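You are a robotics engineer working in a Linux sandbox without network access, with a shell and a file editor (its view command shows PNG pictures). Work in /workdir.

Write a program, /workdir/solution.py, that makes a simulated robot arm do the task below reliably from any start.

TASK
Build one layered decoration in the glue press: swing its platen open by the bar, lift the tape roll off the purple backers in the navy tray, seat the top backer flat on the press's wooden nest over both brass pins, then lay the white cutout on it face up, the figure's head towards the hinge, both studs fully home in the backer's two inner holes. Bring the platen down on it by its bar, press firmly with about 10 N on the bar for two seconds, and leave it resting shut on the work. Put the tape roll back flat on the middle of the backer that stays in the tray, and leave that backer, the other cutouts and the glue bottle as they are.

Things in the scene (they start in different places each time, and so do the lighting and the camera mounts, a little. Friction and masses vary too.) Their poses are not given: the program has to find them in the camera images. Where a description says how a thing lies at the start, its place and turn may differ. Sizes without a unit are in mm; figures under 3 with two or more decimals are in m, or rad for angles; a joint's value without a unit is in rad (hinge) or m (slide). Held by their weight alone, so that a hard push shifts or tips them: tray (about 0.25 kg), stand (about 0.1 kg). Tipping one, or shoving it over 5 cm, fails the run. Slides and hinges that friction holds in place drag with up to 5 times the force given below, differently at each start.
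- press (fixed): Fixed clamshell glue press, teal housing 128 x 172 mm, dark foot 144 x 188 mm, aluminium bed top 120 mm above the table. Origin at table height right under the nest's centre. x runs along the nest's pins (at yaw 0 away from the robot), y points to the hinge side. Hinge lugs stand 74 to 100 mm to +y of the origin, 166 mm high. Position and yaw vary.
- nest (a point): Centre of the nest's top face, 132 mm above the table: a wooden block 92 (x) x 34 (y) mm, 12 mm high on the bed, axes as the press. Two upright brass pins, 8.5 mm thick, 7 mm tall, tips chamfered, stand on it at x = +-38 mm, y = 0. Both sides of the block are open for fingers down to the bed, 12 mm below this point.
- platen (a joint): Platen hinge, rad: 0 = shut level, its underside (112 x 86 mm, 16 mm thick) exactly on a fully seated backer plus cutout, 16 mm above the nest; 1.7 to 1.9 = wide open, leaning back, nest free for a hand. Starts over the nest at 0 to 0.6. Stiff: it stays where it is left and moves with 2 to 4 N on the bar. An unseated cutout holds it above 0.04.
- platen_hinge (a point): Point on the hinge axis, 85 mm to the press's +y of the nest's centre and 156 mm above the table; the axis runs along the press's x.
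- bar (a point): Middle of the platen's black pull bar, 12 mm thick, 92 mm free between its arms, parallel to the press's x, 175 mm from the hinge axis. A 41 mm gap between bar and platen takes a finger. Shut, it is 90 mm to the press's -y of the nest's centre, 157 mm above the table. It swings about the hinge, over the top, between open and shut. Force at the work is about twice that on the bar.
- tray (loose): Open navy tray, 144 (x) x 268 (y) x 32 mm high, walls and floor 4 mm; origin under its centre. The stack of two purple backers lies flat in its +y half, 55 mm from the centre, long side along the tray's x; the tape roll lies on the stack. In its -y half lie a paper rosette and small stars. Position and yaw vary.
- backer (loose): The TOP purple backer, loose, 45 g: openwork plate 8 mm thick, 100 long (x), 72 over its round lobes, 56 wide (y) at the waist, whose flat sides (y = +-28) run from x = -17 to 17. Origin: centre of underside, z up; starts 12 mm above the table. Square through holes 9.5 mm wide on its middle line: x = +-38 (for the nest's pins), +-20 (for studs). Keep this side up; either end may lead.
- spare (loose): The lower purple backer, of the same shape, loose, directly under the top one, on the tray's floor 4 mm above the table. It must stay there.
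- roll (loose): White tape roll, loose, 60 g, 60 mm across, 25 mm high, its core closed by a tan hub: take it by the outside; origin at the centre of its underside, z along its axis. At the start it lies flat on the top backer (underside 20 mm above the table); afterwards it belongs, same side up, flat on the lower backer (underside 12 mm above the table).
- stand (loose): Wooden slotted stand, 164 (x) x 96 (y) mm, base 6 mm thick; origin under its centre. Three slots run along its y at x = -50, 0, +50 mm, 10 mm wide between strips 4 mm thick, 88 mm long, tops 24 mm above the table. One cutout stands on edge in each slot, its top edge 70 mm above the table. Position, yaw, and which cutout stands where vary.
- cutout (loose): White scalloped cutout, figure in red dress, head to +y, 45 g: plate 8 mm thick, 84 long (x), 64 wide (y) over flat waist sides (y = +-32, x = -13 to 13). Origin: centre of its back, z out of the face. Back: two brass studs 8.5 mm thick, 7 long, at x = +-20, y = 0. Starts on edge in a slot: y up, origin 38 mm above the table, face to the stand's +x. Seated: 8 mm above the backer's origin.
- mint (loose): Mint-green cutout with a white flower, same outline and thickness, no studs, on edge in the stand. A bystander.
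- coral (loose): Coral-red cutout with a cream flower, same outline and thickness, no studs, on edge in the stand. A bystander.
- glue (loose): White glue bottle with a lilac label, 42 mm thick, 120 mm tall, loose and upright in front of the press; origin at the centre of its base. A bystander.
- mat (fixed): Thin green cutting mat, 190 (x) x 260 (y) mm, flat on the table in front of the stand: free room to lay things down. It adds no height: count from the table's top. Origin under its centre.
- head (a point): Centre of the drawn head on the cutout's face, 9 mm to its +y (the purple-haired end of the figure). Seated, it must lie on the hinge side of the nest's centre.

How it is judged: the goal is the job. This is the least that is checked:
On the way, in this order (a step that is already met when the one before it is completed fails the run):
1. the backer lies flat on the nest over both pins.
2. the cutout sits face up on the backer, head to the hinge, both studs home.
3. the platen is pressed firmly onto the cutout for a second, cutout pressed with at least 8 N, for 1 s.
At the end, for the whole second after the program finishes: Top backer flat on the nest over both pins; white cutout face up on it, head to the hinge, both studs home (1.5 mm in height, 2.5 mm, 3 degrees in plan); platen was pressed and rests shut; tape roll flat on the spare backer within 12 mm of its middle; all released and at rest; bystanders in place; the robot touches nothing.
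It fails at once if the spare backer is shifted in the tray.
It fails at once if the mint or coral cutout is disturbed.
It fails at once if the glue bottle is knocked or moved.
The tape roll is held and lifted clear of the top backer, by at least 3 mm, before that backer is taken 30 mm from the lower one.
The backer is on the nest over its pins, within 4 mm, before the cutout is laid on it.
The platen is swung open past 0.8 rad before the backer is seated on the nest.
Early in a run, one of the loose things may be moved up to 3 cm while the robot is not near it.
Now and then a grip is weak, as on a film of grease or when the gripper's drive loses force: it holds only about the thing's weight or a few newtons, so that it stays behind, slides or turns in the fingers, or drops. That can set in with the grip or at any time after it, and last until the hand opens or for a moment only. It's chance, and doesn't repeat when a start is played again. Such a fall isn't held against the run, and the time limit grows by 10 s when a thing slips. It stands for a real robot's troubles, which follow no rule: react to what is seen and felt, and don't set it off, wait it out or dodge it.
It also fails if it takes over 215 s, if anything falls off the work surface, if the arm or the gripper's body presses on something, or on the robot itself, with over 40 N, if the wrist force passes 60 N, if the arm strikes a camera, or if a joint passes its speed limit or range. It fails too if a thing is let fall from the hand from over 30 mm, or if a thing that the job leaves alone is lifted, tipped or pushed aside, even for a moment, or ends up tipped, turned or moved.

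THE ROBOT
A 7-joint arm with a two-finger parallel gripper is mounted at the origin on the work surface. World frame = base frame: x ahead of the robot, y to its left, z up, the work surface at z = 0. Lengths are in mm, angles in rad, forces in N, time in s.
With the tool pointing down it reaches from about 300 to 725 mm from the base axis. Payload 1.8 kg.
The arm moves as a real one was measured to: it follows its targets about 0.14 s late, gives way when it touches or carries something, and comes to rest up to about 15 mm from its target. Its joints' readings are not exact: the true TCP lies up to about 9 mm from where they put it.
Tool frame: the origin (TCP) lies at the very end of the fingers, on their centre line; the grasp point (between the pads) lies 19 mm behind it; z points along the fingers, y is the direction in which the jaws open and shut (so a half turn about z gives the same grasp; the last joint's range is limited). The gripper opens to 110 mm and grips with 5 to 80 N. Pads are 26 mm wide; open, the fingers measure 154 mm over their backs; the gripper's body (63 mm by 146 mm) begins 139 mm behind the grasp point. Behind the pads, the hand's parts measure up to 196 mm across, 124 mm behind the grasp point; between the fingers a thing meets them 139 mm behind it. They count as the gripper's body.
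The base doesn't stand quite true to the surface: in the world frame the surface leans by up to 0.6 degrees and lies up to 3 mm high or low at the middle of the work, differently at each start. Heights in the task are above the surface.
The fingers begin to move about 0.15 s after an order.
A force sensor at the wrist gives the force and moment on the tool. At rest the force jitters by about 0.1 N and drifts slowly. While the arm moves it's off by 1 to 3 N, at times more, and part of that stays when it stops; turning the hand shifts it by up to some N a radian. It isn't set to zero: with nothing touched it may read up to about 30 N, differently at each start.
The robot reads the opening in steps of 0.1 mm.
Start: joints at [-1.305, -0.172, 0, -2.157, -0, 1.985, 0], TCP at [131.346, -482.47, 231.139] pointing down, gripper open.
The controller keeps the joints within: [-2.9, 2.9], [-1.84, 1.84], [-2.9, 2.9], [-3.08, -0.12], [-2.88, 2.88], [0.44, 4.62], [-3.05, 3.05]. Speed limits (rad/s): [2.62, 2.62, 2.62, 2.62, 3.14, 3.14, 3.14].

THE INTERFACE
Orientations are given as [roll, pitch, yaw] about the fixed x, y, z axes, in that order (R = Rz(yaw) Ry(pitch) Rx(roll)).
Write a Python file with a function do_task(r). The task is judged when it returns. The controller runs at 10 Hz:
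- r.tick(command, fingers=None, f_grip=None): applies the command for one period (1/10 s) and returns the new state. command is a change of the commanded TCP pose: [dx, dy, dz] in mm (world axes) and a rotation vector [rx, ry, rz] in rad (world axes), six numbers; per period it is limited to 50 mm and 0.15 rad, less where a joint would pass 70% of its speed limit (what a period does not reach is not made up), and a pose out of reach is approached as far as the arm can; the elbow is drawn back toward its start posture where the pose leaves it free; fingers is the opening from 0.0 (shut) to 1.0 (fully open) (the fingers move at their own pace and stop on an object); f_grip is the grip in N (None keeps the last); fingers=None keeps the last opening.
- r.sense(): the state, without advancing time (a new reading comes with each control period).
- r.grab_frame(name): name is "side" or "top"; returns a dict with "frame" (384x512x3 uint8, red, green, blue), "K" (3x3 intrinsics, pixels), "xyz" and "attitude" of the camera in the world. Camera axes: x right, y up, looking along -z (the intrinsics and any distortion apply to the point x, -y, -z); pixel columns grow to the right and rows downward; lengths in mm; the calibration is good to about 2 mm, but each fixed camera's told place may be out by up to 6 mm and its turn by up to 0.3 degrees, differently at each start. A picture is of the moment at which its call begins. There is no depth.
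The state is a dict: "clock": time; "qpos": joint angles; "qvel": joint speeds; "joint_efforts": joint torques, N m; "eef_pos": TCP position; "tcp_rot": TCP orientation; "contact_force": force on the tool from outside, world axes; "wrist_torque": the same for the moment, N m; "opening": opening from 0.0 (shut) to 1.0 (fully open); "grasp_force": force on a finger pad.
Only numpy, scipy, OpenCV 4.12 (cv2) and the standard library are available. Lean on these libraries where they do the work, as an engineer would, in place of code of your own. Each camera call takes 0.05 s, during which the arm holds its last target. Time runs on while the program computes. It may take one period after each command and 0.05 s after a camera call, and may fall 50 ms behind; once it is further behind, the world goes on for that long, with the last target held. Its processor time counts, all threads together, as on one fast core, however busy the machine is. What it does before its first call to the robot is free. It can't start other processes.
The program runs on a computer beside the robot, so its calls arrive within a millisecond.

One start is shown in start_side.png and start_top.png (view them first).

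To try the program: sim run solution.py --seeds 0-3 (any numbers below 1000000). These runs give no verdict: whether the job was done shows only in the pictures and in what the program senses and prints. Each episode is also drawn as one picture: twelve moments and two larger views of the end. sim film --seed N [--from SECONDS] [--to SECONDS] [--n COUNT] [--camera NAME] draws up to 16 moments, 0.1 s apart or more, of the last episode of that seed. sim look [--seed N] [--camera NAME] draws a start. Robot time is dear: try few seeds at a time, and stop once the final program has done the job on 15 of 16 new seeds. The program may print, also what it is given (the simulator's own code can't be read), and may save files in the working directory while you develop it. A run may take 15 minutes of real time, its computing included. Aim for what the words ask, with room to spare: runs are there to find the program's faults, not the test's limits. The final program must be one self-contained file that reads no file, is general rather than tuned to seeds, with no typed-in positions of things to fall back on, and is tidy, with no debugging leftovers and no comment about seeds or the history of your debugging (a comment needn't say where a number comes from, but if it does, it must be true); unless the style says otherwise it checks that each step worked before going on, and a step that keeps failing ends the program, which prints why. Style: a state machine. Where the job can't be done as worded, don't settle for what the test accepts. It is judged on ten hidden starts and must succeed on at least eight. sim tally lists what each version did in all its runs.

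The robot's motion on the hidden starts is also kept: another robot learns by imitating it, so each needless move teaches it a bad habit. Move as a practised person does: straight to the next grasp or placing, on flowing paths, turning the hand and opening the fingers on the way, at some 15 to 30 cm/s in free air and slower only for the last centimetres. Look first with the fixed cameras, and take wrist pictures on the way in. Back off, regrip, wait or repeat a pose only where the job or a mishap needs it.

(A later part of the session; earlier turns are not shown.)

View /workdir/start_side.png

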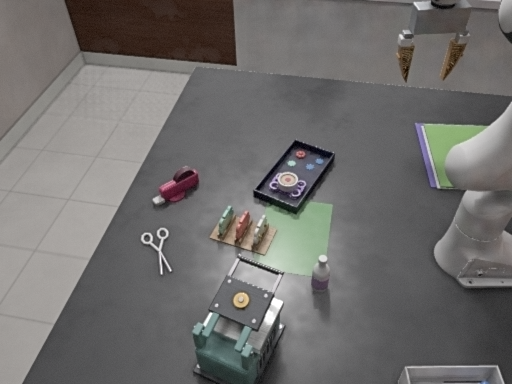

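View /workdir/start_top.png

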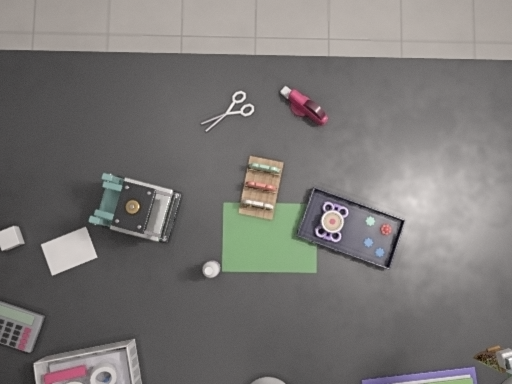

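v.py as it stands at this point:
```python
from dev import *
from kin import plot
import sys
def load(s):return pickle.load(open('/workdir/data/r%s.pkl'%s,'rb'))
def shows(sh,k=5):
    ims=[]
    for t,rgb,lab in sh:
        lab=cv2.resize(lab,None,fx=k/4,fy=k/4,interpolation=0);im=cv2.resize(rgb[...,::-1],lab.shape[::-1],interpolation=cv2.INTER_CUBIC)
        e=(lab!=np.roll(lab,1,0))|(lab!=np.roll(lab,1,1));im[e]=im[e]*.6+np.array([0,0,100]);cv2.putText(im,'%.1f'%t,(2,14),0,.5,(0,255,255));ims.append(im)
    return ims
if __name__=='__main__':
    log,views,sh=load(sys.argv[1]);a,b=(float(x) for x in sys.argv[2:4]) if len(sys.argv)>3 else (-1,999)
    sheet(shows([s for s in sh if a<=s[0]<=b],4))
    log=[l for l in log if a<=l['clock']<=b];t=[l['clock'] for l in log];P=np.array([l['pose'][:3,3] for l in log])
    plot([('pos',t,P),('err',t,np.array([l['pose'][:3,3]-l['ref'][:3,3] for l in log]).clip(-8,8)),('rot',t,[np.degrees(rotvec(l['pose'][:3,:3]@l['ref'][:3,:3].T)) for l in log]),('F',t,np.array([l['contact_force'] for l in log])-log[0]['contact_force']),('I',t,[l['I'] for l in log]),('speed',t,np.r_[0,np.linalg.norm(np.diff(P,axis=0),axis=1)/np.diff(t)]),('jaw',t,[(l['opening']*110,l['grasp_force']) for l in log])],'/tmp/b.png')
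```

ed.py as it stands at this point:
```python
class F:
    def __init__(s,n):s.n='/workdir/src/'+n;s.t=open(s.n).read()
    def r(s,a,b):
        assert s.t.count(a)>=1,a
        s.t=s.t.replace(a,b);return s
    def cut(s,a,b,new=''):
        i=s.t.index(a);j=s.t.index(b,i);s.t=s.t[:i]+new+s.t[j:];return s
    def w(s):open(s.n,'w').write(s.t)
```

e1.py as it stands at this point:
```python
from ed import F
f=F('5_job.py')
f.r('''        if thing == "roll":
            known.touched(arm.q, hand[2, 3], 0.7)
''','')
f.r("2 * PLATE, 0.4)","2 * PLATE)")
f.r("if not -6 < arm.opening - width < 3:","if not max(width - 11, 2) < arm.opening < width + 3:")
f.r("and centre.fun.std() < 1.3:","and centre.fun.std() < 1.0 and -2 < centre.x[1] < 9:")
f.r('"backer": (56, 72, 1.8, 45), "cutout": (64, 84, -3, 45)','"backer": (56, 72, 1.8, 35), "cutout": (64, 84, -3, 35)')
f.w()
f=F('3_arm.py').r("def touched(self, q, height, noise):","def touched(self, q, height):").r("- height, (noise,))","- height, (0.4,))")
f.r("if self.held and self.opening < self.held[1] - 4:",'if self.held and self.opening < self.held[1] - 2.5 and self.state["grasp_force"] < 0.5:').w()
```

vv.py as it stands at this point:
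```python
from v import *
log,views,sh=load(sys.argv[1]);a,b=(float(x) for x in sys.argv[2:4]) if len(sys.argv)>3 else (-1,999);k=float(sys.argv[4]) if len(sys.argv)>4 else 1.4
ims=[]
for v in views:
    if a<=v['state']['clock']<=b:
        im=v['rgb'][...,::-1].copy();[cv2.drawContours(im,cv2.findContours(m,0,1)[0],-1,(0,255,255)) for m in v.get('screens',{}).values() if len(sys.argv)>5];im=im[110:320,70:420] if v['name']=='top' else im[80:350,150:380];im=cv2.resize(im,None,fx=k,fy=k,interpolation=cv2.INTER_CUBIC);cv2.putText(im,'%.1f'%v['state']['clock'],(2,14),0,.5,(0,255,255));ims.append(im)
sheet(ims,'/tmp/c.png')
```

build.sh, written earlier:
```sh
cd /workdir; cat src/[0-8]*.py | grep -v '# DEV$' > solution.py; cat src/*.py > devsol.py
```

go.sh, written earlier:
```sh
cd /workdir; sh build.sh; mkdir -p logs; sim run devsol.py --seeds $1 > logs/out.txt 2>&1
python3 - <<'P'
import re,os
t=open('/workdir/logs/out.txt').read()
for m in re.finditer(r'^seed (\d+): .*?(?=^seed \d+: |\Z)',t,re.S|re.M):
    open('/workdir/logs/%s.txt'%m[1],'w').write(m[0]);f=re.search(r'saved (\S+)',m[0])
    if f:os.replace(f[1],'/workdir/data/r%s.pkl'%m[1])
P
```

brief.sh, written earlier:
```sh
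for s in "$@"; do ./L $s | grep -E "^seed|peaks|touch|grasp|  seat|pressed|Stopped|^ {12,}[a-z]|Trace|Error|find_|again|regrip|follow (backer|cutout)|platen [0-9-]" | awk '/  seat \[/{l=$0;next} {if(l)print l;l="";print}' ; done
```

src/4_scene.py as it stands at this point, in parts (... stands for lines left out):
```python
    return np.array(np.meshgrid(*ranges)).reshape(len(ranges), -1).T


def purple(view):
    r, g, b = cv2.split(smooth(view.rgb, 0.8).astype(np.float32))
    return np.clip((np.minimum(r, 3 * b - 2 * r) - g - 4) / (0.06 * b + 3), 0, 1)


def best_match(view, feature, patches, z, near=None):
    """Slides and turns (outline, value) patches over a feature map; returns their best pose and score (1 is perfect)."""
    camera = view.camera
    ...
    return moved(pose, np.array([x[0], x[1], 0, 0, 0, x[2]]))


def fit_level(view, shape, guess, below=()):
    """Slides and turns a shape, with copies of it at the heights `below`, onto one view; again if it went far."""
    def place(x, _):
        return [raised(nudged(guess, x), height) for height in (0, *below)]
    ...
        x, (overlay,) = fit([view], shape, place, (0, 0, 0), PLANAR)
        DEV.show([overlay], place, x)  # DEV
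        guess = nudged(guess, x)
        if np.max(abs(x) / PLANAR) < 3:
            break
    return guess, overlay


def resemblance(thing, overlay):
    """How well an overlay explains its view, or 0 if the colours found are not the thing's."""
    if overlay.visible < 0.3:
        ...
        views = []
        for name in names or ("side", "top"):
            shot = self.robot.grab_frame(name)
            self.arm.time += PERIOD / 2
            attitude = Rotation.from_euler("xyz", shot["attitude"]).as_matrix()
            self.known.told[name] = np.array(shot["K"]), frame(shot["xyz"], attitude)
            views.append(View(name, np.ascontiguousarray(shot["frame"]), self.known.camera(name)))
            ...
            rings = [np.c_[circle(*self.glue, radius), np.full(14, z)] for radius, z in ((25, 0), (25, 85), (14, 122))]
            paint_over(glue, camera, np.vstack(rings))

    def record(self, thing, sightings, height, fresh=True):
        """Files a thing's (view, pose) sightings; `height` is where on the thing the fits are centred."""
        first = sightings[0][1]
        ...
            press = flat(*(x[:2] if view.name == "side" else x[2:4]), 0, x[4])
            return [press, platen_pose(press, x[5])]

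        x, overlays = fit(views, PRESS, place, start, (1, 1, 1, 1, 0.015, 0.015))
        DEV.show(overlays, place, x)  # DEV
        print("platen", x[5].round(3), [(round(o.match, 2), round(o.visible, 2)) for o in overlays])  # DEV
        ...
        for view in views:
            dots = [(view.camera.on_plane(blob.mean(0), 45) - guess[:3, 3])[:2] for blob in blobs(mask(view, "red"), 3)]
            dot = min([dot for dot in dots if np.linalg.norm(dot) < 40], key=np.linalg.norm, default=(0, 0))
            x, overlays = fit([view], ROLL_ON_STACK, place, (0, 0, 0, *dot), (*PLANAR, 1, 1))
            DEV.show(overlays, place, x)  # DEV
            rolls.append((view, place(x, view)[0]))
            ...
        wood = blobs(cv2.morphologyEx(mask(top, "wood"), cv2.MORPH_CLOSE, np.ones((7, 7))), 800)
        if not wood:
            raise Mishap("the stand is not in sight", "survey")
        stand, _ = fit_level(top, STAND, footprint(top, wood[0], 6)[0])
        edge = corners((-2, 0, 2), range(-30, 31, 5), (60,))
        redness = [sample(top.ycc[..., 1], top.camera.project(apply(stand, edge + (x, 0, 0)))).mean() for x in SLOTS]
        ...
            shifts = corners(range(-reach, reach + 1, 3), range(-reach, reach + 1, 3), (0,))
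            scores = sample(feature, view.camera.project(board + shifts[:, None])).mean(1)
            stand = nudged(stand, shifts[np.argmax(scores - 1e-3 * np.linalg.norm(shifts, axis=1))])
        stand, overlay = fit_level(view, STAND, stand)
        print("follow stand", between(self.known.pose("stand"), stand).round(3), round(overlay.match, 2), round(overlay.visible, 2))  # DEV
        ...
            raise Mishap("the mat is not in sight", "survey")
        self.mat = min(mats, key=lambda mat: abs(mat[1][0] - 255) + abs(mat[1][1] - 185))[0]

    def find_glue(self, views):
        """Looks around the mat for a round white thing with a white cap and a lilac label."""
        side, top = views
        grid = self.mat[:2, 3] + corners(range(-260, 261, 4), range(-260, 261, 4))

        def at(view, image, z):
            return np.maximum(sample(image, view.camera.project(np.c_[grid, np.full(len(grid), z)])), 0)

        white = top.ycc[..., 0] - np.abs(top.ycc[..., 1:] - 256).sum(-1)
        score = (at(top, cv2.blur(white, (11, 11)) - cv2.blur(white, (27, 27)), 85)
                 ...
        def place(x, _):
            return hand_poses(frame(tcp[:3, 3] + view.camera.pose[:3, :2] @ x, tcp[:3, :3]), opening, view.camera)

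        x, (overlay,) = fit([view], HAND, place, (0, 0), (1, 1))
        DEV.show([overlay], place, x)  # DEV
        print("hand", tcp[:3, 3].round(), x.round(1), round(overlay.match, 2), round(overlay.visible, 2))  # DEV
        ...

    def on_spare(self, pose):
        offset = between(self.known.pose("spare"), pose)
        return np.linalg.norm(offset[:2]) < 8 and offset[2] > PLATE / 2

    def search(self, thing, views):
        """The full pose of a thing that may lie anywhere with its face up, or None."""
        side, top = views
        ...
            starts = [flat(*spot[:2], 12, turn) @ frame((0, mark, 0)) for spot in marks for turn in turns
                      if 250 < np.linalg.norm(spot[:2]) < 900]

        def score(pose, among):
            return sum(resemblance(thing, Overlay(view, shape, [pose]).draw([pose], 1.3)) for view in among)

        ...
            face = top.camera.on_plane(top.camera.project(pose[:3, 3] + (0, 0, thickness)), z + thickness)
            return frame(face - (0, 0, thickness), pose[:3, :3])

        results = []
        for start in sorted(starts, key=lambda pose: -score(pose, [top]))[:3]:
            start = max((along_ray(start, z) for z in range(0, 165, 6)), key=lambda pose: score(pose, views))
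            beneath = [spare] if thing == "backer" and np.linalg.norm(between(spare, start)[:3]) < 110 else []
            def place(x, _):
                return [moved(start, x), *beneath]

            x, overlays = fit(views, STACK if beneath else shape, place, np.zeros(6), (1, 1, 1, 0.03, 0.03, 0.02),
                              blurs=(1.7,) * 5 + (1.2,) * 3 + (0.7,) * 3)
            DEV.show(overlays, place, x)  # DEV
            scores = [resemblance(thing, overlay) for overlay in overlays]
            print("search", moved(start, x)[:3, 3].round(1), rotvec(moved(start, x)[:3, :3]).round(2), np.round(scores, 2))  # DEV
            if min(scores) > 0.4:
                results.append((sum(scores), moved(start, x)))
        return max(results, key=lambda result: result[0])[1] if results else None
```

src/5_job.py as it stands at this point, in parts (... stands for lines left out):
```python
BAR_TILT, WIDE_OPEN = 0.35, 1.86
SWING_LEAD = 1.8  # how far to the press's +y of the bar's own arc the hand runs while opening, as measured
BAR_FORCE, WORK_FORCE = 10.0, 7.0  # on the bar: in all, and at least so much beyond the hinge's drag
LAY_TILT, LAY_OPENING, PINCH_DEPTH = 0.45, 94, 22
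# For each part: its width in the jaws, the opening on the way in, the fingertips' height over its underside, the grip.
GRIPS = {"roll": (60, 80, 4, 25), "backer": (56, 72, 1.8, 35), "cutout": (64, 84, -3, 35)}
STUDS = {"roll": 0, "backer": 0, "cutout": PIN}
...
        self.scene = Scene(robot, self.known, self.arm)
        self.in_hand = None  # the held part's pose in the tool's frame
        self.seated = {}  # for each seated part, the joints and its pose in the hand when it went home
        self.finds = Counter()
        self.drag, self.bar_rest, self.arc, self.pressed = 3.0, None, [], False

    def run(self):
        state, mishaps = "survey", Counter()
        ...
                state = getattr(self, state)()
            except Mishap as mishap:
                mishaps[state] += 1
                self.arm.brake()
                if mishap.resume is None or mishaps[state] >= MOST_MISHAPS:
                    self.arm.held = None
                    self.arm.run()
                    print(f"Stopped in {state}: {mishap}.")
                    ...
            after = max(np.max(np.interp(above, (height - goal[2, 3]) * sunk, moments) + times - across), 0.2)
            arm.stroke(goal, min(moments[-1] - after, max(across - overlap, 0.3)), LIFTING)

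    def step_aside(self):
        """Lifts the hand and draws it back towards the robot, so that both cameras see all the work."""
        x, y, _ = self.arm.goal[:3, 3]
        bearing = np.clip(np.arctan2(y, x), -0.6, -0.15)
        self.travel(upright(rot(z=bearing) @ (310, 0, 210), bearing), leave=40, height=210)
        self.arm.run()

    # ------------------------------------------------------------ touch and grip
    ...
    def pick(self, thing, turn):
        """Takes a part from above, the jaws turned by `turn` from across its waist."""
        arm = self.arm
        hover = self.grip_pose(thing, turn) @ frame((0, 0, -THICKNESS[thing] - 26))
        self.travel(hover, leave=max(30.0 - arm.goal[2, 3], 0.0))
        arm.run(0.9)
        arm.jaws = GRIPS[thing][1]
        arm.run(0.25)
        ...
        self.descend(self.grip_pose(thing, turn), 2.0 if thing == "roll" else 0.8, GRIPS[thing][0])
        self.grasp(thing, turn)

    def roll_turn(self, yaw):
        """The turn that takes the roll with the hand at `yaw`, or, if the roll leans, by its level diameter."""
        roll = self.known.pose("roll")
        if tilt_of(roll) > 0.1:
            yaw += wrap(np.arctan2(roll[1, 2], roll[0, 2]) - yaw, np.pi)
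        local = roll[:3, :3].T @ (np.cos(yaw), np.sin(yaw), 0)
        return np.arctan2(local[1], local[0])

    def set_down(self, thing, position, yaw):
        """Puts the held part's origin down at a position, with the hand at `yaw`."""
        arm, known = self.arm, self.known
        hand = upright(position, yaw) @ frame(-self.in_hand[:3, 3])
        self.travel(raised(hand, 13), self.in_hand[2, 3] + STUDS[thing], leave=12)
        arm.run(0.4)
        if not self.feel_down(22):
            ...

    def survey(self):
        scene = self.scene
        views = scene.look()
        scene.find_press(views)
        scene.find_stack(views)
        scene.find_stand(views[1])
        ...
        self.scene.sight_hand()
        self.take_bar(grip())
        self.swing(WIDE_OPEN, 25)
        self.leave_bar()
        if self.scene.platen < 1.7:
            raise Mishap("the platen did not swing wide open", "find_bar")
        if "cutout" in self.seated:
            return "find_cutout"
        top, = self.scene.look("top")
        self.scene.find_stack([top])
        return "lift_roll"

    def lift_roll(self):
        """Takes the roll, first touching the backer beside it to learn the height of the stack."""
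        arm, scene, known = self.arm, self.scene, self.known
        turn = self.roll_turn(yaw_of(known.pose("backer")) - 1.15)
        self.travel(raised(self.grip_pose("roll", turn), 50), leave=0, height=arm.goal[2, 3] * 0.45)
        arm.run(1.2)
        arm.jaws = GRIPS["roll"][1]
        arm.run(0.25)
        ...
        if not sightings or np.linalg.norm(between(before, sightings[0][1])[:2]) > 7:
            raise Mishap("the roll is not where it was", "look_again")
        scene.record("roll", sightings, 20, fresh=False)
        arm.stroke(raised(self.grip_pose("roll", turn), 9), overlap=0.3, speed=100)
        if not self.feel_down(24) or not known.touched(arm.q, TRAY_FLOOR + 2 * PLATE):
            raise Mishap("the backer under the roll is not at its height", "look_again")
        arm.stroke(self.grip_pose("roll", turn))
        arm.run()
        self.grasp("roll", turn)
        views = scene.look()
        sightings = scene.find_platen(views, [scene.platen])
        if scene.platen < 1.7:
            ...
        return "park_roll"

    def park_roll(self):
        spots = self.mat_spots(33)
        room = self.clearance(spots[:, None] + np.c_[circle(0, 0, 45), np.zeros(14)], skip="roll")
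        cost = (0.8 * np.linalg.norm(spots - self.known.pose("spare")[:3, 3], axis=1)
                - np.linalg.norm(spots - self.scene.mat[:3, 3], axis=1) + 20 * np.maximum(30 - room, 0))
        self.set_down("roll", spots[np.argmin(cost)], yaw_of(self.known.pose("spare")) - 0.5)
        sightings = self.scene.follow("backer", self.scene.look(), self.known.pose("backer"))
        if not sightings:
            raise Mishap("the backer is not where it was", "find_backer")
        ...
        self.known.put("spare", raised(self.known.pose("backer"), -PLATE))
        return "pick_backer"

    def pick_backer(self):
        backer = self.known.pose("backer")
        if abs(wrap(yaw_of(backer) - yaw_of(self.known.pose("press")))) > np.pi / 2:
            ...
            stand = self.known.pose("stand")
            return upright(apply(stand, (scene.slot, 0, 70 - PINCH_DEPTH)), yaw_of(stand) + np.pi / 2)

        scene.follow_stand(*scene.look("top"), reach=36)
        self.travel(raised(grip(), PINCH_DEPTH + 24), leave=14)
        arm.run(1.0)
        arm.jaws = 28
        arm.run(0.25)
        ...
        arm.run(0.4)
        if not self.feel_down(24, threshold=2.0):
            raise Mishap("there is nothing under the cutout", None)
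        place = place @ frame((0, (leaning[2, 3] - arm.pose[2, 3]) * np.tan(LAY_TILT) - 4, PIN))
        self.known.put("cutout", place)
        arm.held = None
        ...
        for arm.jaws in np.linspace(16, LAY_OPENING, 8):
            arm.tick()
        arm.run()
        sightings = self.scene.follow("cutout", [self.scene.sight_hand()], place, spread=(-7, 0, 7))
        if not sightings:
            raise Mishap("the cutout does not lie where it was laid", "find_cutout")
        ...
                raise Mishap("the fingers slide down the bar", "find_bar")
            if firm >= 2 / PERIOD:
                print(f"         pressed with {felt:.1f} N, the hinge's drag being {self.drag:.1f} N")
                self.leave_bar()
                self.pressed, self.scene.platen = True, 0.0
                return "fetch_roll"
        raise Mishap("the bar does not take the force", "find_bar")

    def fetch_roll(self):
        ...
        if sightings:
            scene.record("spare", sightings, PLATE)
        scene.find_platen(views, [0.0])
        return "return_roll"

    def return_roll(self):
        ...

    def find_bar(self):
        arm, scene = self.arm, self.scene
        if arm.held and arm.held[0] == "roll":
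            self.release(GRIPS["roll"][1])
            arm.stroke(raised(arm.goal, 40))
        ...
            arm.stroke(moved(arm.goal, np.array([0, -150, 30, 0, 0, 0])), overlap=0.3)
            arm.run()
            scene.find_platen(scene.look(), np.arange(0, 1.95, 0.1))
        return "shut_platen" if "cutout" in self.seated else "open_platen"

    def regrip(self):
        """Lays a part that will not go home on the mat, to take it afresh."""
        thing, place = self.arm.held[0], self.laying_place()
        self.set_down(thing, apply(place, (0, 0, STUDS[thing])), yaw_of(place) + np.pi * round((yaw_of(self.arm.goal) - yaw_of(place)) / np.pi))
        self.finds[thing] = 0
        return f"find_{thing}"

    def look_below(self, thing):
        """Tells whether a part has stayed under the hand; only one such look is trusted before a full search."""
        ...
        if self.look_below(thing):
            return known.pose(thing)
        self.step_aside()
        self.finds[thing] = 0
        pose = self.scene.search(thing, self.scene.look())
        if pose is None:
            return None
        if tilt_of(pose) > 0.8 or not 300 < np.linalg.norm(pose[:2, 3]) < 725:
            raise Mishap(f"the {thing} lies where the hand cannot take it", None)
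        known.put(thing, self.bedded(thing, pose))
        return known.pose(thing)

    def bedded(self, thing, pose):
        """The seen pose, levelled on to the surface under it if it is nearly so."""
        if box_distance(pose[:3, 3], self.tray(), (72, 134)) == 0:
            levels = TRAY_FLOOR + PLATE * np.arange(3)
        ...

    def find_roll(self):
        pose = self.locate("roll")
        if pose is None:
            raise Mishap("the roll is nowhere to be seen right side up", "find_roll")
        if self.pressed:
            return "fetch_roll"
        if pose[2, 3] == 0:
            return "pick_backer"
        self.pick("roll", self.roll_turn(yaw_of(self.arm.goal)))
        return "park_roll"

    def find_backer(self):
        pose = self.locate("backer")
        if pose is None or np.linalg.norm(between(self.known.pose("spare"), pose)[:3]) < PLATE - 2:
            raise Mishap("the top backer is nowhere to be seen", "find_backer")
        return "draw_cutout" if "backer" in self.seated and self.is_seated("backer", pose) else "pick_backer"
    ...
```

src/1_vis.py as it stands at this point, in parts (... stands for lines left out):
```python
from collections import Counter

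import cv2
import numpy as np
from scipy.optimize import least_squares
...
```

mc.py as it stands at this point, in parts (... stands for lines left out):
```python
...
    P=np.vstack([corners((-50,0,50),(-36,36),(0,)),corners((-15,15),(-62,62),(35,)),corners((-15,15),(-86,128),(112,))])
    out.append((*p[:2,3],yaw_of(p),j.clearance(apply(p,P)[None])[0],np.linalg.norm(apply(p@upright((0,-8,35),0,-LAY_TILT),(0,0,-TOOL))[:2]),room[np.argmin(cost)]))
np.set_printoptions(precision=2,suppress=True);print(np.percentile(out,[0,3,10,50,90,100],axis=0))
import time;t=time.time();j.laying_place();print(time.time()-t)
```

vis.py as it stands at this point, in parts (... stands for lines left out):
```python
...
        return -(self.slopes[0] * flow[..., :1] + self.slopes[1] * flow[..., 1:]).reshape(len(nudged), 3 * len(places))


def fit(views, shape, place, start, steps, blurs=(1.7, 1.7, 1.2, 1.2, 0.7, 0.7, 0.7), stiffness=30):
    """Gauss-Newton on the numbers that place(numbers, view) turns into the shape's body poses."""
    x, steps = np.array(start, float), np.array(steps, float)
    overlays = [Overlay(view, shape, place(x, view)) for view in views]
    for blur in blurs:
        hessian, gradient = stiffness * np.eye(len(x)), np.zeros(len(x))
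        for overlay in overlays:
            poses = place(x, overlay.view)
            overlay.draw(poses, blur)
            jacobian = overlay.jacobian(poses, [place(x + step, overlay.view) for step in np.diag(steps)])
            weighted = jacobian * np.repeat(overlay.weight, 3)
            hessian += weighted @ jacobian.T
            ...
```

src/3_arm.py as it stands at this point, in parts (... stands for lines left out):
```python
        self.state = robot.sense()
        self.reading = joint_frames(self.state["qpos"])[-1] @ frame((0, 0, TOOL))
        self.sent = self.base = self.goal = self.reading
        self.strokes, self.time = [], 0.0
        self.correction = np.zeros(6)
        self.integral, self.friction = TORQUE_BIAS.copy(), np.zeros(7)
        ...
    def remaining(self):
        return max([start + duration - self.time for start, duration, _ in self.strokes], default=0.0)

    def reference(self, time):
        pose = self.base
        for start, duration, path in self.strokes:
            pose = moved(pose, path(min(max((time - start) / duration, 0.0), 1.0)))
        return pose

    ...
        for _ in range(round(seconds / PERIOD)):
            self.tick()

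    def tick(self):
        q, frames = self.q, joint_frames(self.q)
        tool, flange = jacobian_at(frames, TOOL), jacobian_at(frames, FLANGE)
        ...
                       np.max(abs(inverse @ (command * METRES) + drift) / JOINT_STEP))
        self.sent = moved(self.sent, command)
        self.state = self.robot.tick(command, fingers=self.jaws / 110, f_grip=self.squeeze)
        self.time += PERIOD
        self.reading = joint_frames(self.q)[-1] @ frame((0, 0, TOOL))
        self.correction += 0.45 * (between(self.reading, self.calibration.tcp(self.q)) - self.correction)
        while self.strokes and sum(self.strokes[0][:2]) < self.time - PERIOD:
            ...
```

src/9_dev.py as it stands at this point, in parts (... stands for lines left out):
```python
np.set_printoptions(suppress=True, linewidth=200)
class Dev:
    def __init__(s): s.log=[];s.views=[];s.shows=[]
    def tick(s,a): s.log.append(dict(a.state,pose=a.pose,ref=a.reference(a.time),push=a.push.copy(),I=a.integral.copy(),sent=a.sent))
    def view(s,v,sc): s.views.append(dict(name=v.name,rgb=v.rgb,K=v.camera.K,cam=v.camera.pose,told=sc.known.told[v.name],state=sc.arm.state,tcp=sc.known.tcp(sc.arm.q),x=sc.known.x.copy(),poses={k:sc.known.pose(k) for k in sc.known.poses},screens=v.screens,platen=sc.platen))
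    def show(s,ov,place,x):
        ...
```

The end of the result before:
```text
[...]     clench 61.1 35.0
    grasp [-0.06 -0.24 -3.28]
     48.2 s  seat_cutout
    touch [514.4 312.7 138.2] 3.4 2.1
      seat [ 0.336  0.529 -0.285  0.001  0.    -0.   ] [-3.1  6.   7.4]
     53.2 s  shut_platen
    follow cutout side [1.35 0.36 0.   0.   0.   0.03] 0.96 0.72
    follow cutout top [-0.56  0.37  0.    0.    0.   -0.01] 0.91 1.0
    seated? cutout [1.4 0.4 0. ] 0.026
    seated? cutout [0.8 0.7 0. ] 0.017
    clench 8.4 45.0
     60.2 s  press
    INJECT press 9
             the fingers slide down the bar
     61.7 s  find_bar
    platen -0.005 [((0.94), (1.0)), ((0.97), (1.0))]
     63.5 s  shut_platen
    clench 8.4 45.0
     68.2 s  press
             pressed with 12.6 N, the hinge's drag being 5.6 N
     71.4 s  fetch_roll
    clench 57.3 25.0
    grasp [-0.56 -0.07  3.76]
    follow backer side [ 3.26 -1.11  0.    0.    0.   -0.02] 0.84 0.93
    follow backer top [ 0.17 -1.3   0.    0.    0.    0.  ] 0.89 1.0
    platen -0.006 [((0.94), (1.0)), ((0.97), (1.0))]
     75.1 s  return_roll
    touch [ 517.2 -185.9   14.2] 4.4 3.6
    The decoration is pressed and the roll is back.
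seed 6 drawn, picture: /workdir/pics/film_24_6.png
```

```bash
cd /workdir && cat > gaps.py <<'E'
from v import *
for s in sys.argv[1:]:
    log,views,sh=load(s);print(s,[(round(a['clock'],1),round(b['clock']-a['clock']-.1,2),int(np.linalg.norm(a['pose'][:3,3]-z['pose'][:3,3])*10)) for z,a,b in zip(log,log[1:],log[2:]) if b['clock']-a['clock']>.215])
E
python3 gaps.py 6; cat > e1.py <<'E'
from ed import F
F('4_scene.py').r("if np.max(abs(x) / PLANAR) < 3:",'if abs(x[:2]).max() < 3.5 and (abs(x[2]) < 0.07 or shape is SHAPES["roll"]):').w()
F('5_job.py').r("np.tan(LAY_TILT) - 4, PIN","np.tan(LAY_TILT) - FOOT_SLIP, PIN").r("spread=(-7, 0, 7)","spread=(-8, 0, 8)").r("LAY_TILT, LAY_OPENING, PINCH_DEPTH = 0.45, 94, 22","LAY_TILT, LAY_OPENING, PINCH_DEPTH = 0.45, 94, 22\nFOOT_SLIP = 10  # about how far the cutout's lower edge slides on the mat as it is let down").w()
E
python3 e1.py; cfg(){ sed -i "/#CFG/c\\$1 #CFG" src/9_dev.py; }; cfg "DROP=[('park_roll',7,2),('seat_backer',22,2),('lay_cutout',16,2),('seat_cutout',5,2),('return_roll',12,2)]"; sh go.sh 8; sh brief.sh 8
```

```text
6 [(9.2, 0.32, 4), (15.2, 0.74, 0), (18.4, 0.24, 12), (24.4, 1.31, 11), (27.4, 0.13, 7), (31.4, 0.15, 30), (33.3, 0.17, 5), (35.5, 0.22, 124), (36.9, 0.16, 4), (45.6, 0.21, 0), (50.6, 0.28, 19), (55.0, 0.54, 76), (63.5, 1.25, 8), (75.1, 0.53, 0)]
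seed 8: ran (36.29 s, 4.69 s of it while the program computed)
  peaks (forces smoothed over 0.04 s; joint_speed as a share of its limit): {'wrist_N': 9.79, 'joint_speed': 0.38}
      0.0 s  survey
    platen 0.158 [((0.95), (1.0)), ((0.97), (1.0))]
      0.0 s  open_platen
    clench 8.4 45.0
      8.8 s  lift_roll
    touch [ 557.5 -273.1   22.7] 6.0 1.7
    clench 57.2 25.0
    grasp [-0.13  0.24  4.34]
    platen 1.869 [((0.97), (1.0)), ((0.95), (1.0))]
    hinge [3.34 2.38] 0.42
     15.2 s  park_roll
    INJECT park_roll 7
             the roll slipped out of the fingers
     17.0 s  find_roll
    search [ 556.  -148.4    0.6] [ 0.01 -0.03 -0.26] [0.87 0.94]
    search [ 554.8 -410.4   -6.4] [ 0.4  -0.32  0.66] [0. 0.]
    search [528.8 -46.2  -0.2] [ 0.67 -0.33  0.18] [0.   0.54]
     19.2 s  pick_backer
    clench 53.3 34.7
    grasp [-0.08  0.16  1.89]
     23.3 s  seat_backer
    INJECT seat_backer 22
             the backer slipped out of the fingers
     25.9 s  find_backer
    search [ 558.4 -269.6    2.2] [-0.   -0.01 -0.23] [0.86 0.87]
    search [ 558.3 -269.5    2.3] [ 0.01 -0.01 -0.23] [0.87 0.87]
    search [ 558.2 -269.1    3.1] [ 0.01 -0.01 -0.23] [0.86 0.87]
             the top backer is nowhere to be seen
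     28.6 s  find_backer
    search [ 558.4 -269.6    2.1] [ 0.01 -0.01 -0.23] [0.86 0.86]
    search [ 558.3 -269.5    2.2] [ 0.   -0.01 -0.23] [0.86 0.86]
    search [ 558.2 -269.     3.4] [ 0.01 -0.01 -0.23] [0.86 0.87]
             the top backer is nowhere to be seen
     30.5 s  find_backer
    search [ 558.3 -269.5    2.5] [-0.01 -0.01 -0.23] [0.86 0.87]
    search [ 558.2 -269.4    2.6] [ 0.01 -0.01 -0.23] [0.87 0.87]
    search [ 558.2 -269.     3.2] [ 0.01 -0.01 -0.23] [0.86 0.87]
             the top backer is nowhere to be seen
     32.4 s  find_backer
    search [ 558.4 -269.7    1.7] [ 0.   -0.01 -0.23] [0.86 0.87]
    search [ 558.3 -269.5    2.4] [ 0.01 -0.01 -0.23] [0.87 0.87]
    search [ 558.2 -269.1    3. ] [ 0.01 -0.01 -0.23] [0.87 0.87]
    Stopped in find_backer: the top backer is nowhere to be seen.
seed 8 drawn, picture: /workdir/pics/film_25_8.png
```

```bash
cd /workdir && python3 vv.py 8 17 29 2.6 s; sim tally | tail -3
```

View /tmp/c.png

```text
version 12, devsol.py: 1 runs, on seeds 6; peak wrist force 14 N, highest fall 2 mm, largest shift of a thing to be left alone 0 mm
version 13, devsol.py: 1 runs, on seeds 8; peak wrist force 10 N, highest fall 68 mm, largest shift of a thing to be left alone 6 mm
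The program as it stands hasn't run.
```

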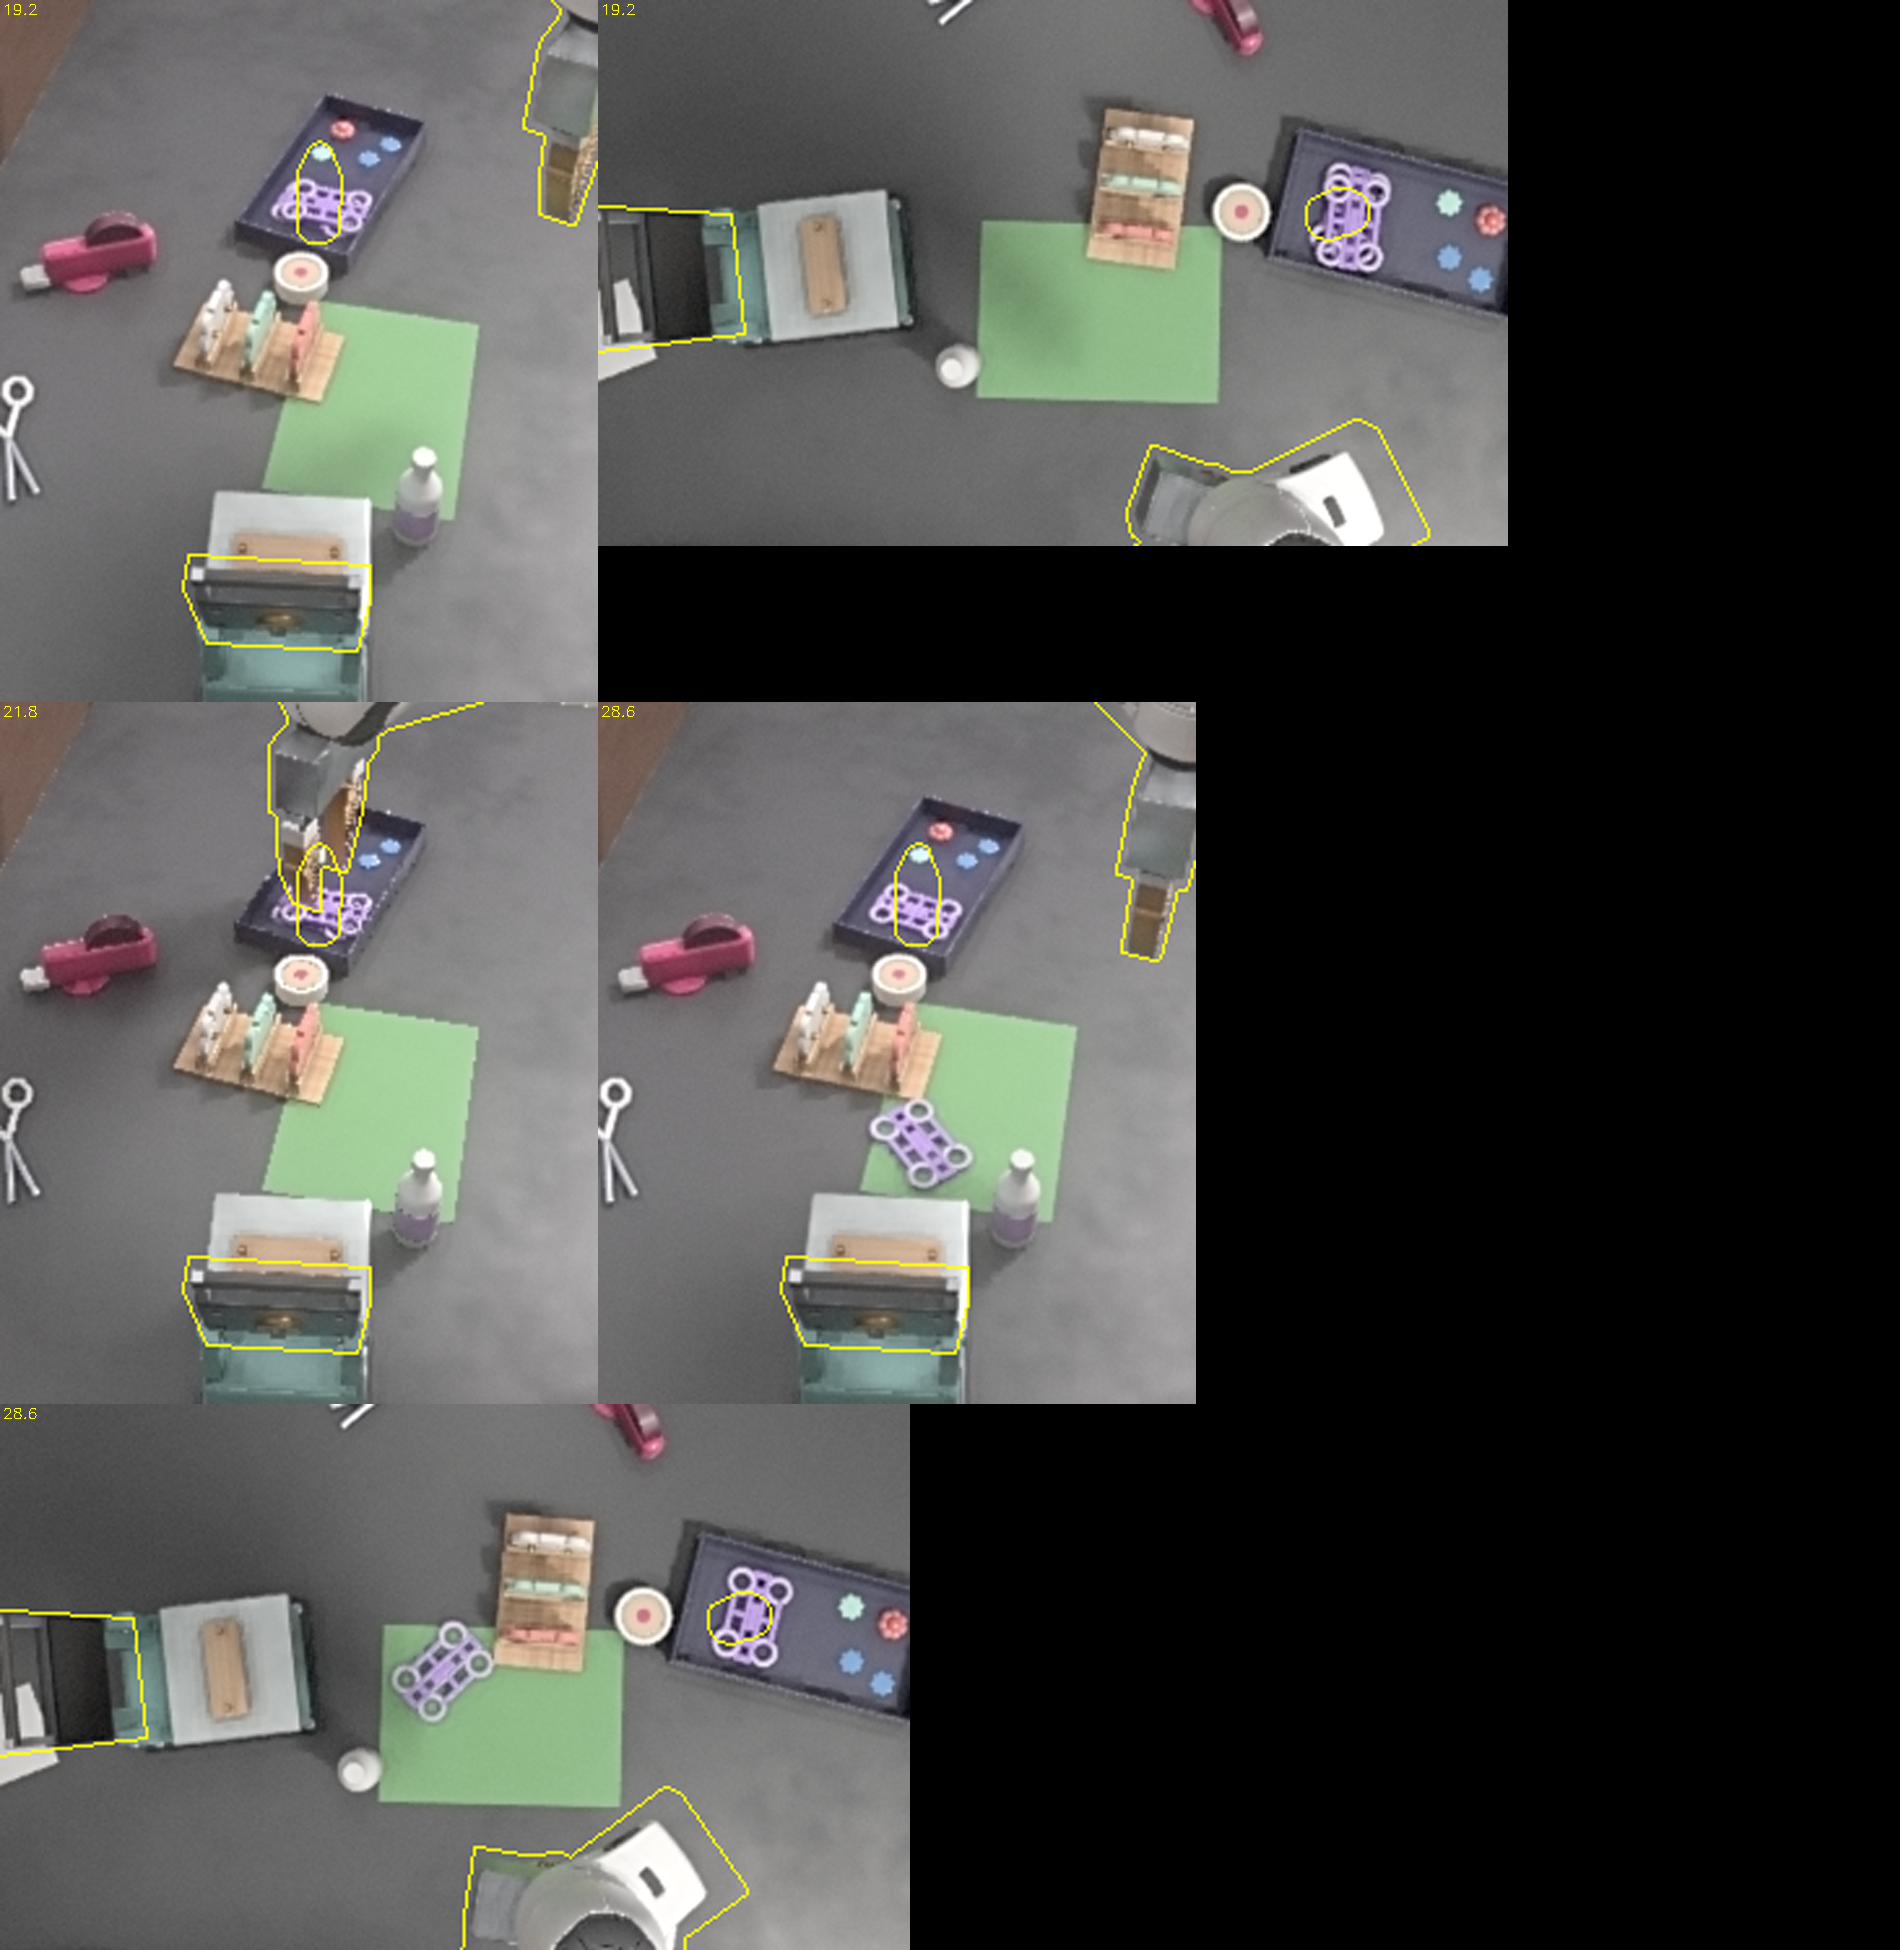

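```bash
cd /workdir && cat > e1.py <<'E'
from ed import F
f=F('1_vis.py')
f.r("from collections import Counter\n","import time\nfrom collections import Counter\n")
f.r('''def fit(views, shape, place, start, steps, blurs=(1.7, 1.7, 1.2, 1.2, 0.7, 0.7, 0.7), stiffness=30):
    """Gauss-Newton on the numbers that place(numbers, view) turns into the shape's body poses."""''','''def fit(views, shape, place, start, steps, pulse, blurs=(1.7, 1.7, 1.2, 1.2, 0.7, 0.7, 0.7)):
    """Gauss-Newton on the numbers that place(numbers, view) turns into the shape's body poses.

    pulse() is called between the pieces of work, so that the arm can be kept moving.
    """''')
f.r("stiffness * np.eye(len(x))","30 * np.eye(len(x))")
f.r("            poses = place(x, overlay.view)\n","            pulse()\n            poses = place(x, overlay.view)\n")
f.w()
f=F('3_arm.py')
f.r('''    def tick(self):''','''    def pulse(self):
        """Sends the next command if the computing since the last one has used up most of a period."""
        if self.remaining > 0.03 and time.process_time() - self.ticked > 0.6 * PERIOD:
            self.tick()

    def tick(self):''')
f.r("        self.time += PERIOD\n","        self.time, self.ticked = self.time + PERIOD, time.process_time()\n")
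f.r("self.strokes, self.time = [], 0.0","self.strokes, self.time, self.ticked = [], 0.0, time.process_time()")
f.r("def reference(self, time):","def reference(self, moment):").r("(time - start) / duration","(moment - start) / duration")
f.w()
f=F('4_scene.py')
i=f.t.index('def fit_level');j=f.t.index('def resemblance');body=f.t[i:j];f.t=f.t[:i]+f.t[j:]
body=body.replace("def fit_level(view,","def fit_level(self, view,").replace("PLANAR)","PLANAR, self.arm.pulse)").replace("; again if it went far.",".").rstrip()
body='\n'.join('    '+l if l else l for l in body.split('\n'))+'\n\n'
f.r("= fit_level(","= self.fit_level(").r("    def record(self",body+"    def record(self")
f.r("(1, 1, 1, 1, 0.015, 0.015))","(1, 1, 1, 1, 0.015, 0.015), self.arm.pulse)").r("(*PLANAR, 1, 1))","(*PLANAR, 1, 1), self.arm.pulse)").r("(0, 0), (1, 1))","(0, 0), (1, 1), self.arm.pulse)")
f.r("            self.arm.time += PERIOD / 2\n","            self.arm.time += PERIOD / 2\n")
f.cut("def purple(view)","def best_match",'''def purple(view, against_backdrop=False):
    """0 to 1; a green backdrop bleeds into thin things, which `against_backdrop` makes up for."""
    r, g, b = cv2.split(smooth(view.rgb, 0.8).astype(np.float32))
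    excess = np.minimum(r, 3 * b - 2 * r) - g
    if against_backdrop:
        excess += 0.5 * cv2.medianBlur(np.clip(g - r, 0, 255).astype(np.uint8), 51)
    return np.clip((excess - 4) / (0.06 * b + 3), 0, 1)


''')
f.cut("    def find_glue","        def at(view",'''    def find_glue(self, views):
        """Looks for a round white thing with a white cap and a lilac label: near its last place, or around the mat."""
        side, top = views
        centre, reach = (self.mat[:2, 3], 260) if self.glue is None else (self.glue, 40)
        grid = centre + corners(range(-reach, reach + 1, 4), range(-reach, reach + 1, 4))
        grid = grid[np.linalg.norm(grid - self.known.pose("spare")[:2, 3], axis=1) > 120]

''')
f.cut("    def search(self","@@@" if 0 else "        def score(pose, among)",'''    def candidates(self, thing, top):
        """Groups of level poses at which the top view hints at a thing, one group for each place."""
        if thing != "backer":
            marks = [top.camera.on_plane(blob.mean(0), 12 + THICKNESS[thing]) for blob in blobs(mask(top, "red"), 3, 110)]
            turns, offset = ([0], 0) if thing == "roll" else (np.arange(0, 2 * np.pi, 0.3), 10)
            return [[flat(*mark[:2], 12, turn) @ frame((0, offset, 0)) for turn in turns]
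                    for mark in marks if 250 < np.linalg.norm(mark[:2]) < 900]
        feature, groups = purple(top, against_backdrop=True), []
        for _ in range(3):
            guess, score = best_match(top, feature, BACKER_PATCH, 20)
            paint_over(feature, top.camera, apply(guess, corners((-50, 50), (-34, 34), (0,))), 0)
            if score > 0.15:
                groups.append([raised(guess, -PLATE) @ flat(*shift)
                               for shift in corners((-6, 0, 6), (-6, 0, 6), (0,), (-0.15, 0, 0.15))])
        return groups

    def search(self, thing, views):
        """The full pose of a thing that may lie anywhere with its face up, or None."""
        top, shape, spare, thickness = views[-1], SHAPES[thing], self.known.pose("spare"), THICKNESS[thing]

''')
f.cut("        results = []\n","            beneath =",'''        starts = [max(((score(pose, [top]), pose) for pose in group), key=lambda start: start[0])
                  for group in self.candidates(thing, top)]
        results = []
        for _, start in sorted((start for start in starts if start[0] > 0.2), key=lambda start: -start[0])[:3]:
            start = max((along_ray(start, z) for z in range(0, 165, 6)), key=lambda pose: score(pose, views))
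''')
f.r("np.zeros(6), (1, 1, 1, 0.03, 0.03, 0.02),\n                              blurs=","np.zeros(6), (1, 1, 1, 0.03, 0.03, 0.02),\n                              self.arm.pulse, blurs=")
f.cut("            if min(scores) > 0.4:","        return max(results",'''            gap = np.linalg.norm(between(spare, moved(start, x))[:3])
            if min(scores) > 0.4 and (thing != "backer" or gap > PLATE - 3):
                results.append((sum(scores) + (thing == "backer" and gap > 20), moved(start, x)))
''')
f.w()

f=F('5_job.py')
f.r("        self.finds = Counter()\n","        self.finds = Counter()\n        self.chores = []  # picture work that is left for the next long move\n")
f.r("                self.arm.brake()\n","                self.arm.brake()\n                self.chores.clear()\n")
f.r('''    def step_aside(self):''','''    def head_for(self, aim, **options):
        """Sets out for aim(), does the chores on the way, and bends the path if they have changed the aim."""
        arm = self.arm
        self.travel(aim(), **options)
        while self.chores:
            self.chores.pop(0)()
        if np.linalg.norm(between(arm.goal, aim())[:3]) > 3:
            arm.stroke(aim(), overlap=arm.remaining, speed=60)

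    def step_aside(self):''')
f.r('''        self.travel(upright(rot(z=bearing) @ (310, 0, 210), bearing), leave=40, height=210)
''','''        if np.hypot(x, y) > 315 or self.arm.goal[2, 3] < 205:
            self.travel(upright(rot(z=bearing) @ (310, 0, 210), bearing), leave=40, height=210)
''')
f.r('''        hover = self.grip_pose(thing, turn) @ frame((0, 0, -THICKNESS[thing] - 26))
        self.travel(hover, leave=max(30.0 - arm.goal[2, 3], 0.0))
''','''        self.head_for(lambda: self.grip_pose(thing, turn) @ frame((0, 0, -THICKNESS[thing] - 26)),
                      leave=max(30.0 - arm.goal[2, 3], 0.0))
''')
f.r("self.travel(raised(hand, 13), self.in_hand[2, 3] + STUDS[thing], leave=12)","self.head_for(lambda: raised(hand, 13), hang=self.in_hand[2, 3] + STUDS[thing], leave=12)")
f.cut("    def roll_turn","        local = roll",'''    def roll_turn(self, yaw):
        """The turn that takes the roll with the hand near `yaw`: where the fingers have room, or by its level diameter."""
        roll = self.known.pose("roll")
        fingers = np.vstack([corners((-13, 13), (-y, y), (z,)) for y, z in ((42, 4), (58, 34), (74, 74))])
        yaw += max(np.arange(-1.5, 1.6, 0.3), key=lambda change: min(
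            self.clearance(apply(flat(*roll[:3, 3], yaw + change), fingers), skip="roll"), 15) - 3 * abs(change))
        if tilt_of(roll) > 0.1:
            yaw += wrap(np.arctan2(roll[1, 2], roll[0, 2]) - yaw, np.pi)
''')
f.r('''        if "cutout" in self.seated:
            return "find_cutout"
        top, = self.scene.look("top")
        self.scene.find_stack([top])
        return "lift_roll"
''','''        if "cutout" in self.seated:
            return "find_cutout"
        if not self.roll_is_on_stack():
            return "pick_backer"
        self.chores.append(lambda: self.scene.find_stack(self.scene.look("top")))
        return "lift_roll"

    def roll_is_on_stack(self):
        return np.linalg.norm(between(self.known.pose("backer"), self.known.pose("roll"))[:2]) < 45
''')
f.r('''        turn = self.roll_turn(yaw_of(known.pose("backer")) - 1.15)
        self.travel(raised(self.grip_pose("roll", turn), 50), leave=0, height=arm.goal[2, 3] * 0.45)
''','''
        def turn():
            return yaw_of(known.pose("backer")) - 1.15 - yaw_of(known.pose("roll"))

        self.head_for(lambda: raised(self.grip_pose("roll", turn()), 50), leave=0, height=arm.goal[2, 3] * 0.45)
''')
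f.r('arm.stroke(raised(self.grip_pose("roll", turn), 9)','arm.stroke(raised(self.grip_pose("roll", turn()), 9)').r('''        arm.stroke(self.grip_pose("roll", turn))
        arm.run()
        self.grasp("roll", turn)
''','''        arm.stroke(self.grip_pose("roll", turn()))
        arm.run(0.2)
        self.grasp("roll", turn())
''')
f.cut("        views = scene.look()\n        sightings = scene.find_platen(views, [scene.platen])",'        spots = self.mat_spots(33)','''        self.chores.append(partial(self.take_stock, scene.look()))
        return "park_roll"

    def take_stock(self, views):
        """Measures the open press, and finds what may have been moved since the survey."""
        scene = self.scene
        scene.record("press", scene.find_platen(views, [scene.platen]), NEST_TOP, fresh=False)
        self.learn_hinge(25)
        scene.find_glue(views)
        scene.follow_stand(views[0], reach=36)

    def sight_stack(self, views):
        sightings = self.scene.follow("backer", views, self.known.pose("backer"))
        if not sightings:
            raise Mishap("the backer is not where it was", "find_backer")
        self.scene.record("backer", sightings, PLATE)
        self.known.put("spare", raised(self.known.pose("backer"), -PLATE))

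    def park_roll(self):
''')
f.cut('        sightings = self.scene.follow("backer", self.scene.look(), self','    def pick_backer','''        if self.scene.platen < 1.7:
            raise Mishap("the platen is not wide open", "open_platen")
        if self.finds["roll"]:
            return "find_backer"
        self.chores.append(partial(self.sight_stack, self.scene.look()))
        return "pick_backer"

''')
f.r('''        scene.follow_stand(*scene.look("top"), reach=36)
        self.travel(raised(grip(), PINCH_DEPTH + 24), leave=14)
''','''        self.chores.append(partial(scene.follow_stand, *scene.look("top"), reach=36))
        self.head_for(lambda: raised(grip(), PINCH_DEPTH + 24), leave=14)
''')
f.cut('        views = scene.look()\n        sightings = scene.follow("backer", views, known.pose("spare"))','        return "return_roll"','''        self.chores.append(partial(scene.find_platen, scene.look(), [0.0]))
''')
f.cut("        if arm.held and arm.held[0] == \"roll\":",'        return "shut_platen" if "cutout" in self.seated else "open_platen"','''        self.leave_bar()
        arm.stroke(moved(arm.goal, np.array([0, -150, 30, 0, 0, 0])), overlap=0.3)
        arm.run()
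        scene.find_platen(scene.look(), np.arange(0, 1.95, 0.1))
''')
f.r('''        self.finds[thing] = 0
        pose = self.scene.search(thing, self.scene.look())
''','''        views = self.scene.look()
        pose = self.scene.search(thing, views)
''')
f.r('''        known.put(thing, self.bedded(thing, pose))
''','''        known.put(thing, self.bedded(thing, pose))
        sightings = self.scene.follow(thing, views, known.pose(thing)) if tilt_of(known.pose(thing)) < 0.01 else []
        if len(sightings) == 2:
            self.scene.record(thing, sightings, THICKNESS[thing])
''')
f.r('''        if pose[2, 3] == 0:
            return "pick_backer"
''','''        if pose[2, 3] == 0:
            return "find_backer"
''')
f.r('''if pose is None or np.linalg.norm(between(self.known.pose("spare"), pose)[:3]) < PLATE - 2:''','if pose is None:')
f.w()
F('1_vis.py').r("from collections import Counter\n","from collections import Counter\nfrom functools import partial\n").w()
f=F('4_scene.py').r('''        return np.linalg.norm(offset[:2]) < 8 and offset[2] > PLATE / 2''','''        return np.linalg.norm(offset[:2]) < 8 and offset[2] > PLATE / 2 and abs(wrap(offset[5], np.pi)) < 0.12''').w()
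F('9_dev.py').r("s.log.append(dict(a.state,","s.log.append(dict(a.state,cpu=time.process_time(),").w()
E
python3 e1.py; sh build.sh; cat > t3.py <<'E'
from v import load
import devsol as S,types,time,sys
from devsol import *
def scene_at(s,t):
    log,views,sh=load(s);vs=[v for v in views if abs(v['state']['clock']-t)<.06][-2:];k=Calibration();k.x=vs[0]['x'].copy()
    for n,p in vs[0]['poses'].items():k.put(n,p)
    sc=Scene(None,k,types.SimpleNamespace(pulse=lambda:0));W=[]
    for v in vs:
        w=View(v['name'],v['rgb'],Camera(v['K'],v['cam']));w.screens={n:m for n,m in v['screens'].items() if n!='glue'};W.append(w);k.told[v['name']]=v['told']
    return sc,W
if __name__=='__main__':
  for s,t,th in((8,19.2,'backer'),(8,28.6,'backer'),(8,28.6,'roll'),(8,28.6,'cutout'),(6,24.4,'backer'),(5,38.4,'cutout'),(5,38.4,'backer')):
    sc,W=scene_at(s,t);t0=time.process_time();p=sc.search(th,W);print('=>',s,t,th,None if p is None else p[:3,3].round(1),round(time.process_time()-t0,2))
E
python3 t3.py
```

```text
search [ 547.3 -269.9   12. ] [ 0.01  0.01 -0.11] [0.87 0.88]
=> 8 19.2 backer [ 547.3 -269.9   12. ] 0.8
search [ 558.2 -268.7    3.7] [ 0.   -0.01 -0.23] [0.88 0.9 ]
search [493.9  66.6   4. ] [ 0.38 -0.28 -0.3 ] [0.56 0.45]
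=> 8 28.6 backer [493.9  66.6   4. ] 1.02
search [ 556.1 -148.9    0.4] [-0.01 -0.04 -0.06] [0.87 0.94]
search [528.  -37.2  15.7] [ 0.66 -0.3   0.24] [0. 0.]
=> 8 28.6 roll [ 556.1 -148.9    0.4] 0.45
=> 8 28.6 cutout None 0.17
search [ 512.7 -179.2   11.6] [ 0.01 -0.    0.  ] [0.87 0.9 ]
=> 6 24.4 backer [ 512.7 -179.2   11.6] 0.64
search [487.7  42.5   8.5] [0.06 0.   0.11] [0.93 0.94]
=> 5 38.4 cutout [487.7  42.5   8.5] 0.35
search [ 484.9 -197.5    4. ] [ 0.01 -0.   -0.25] [0.9  0.91]
search [584.2 273.9 131.6] [ 0.01 -0.01 -0.11] [0.85 0.86]
search [488.2  41.1   7. ] [ 0.2   0.46 -0.64] [0.   0.36]
=> 5 38.4 backer [584.2 273.9 131.6] 1.22
```

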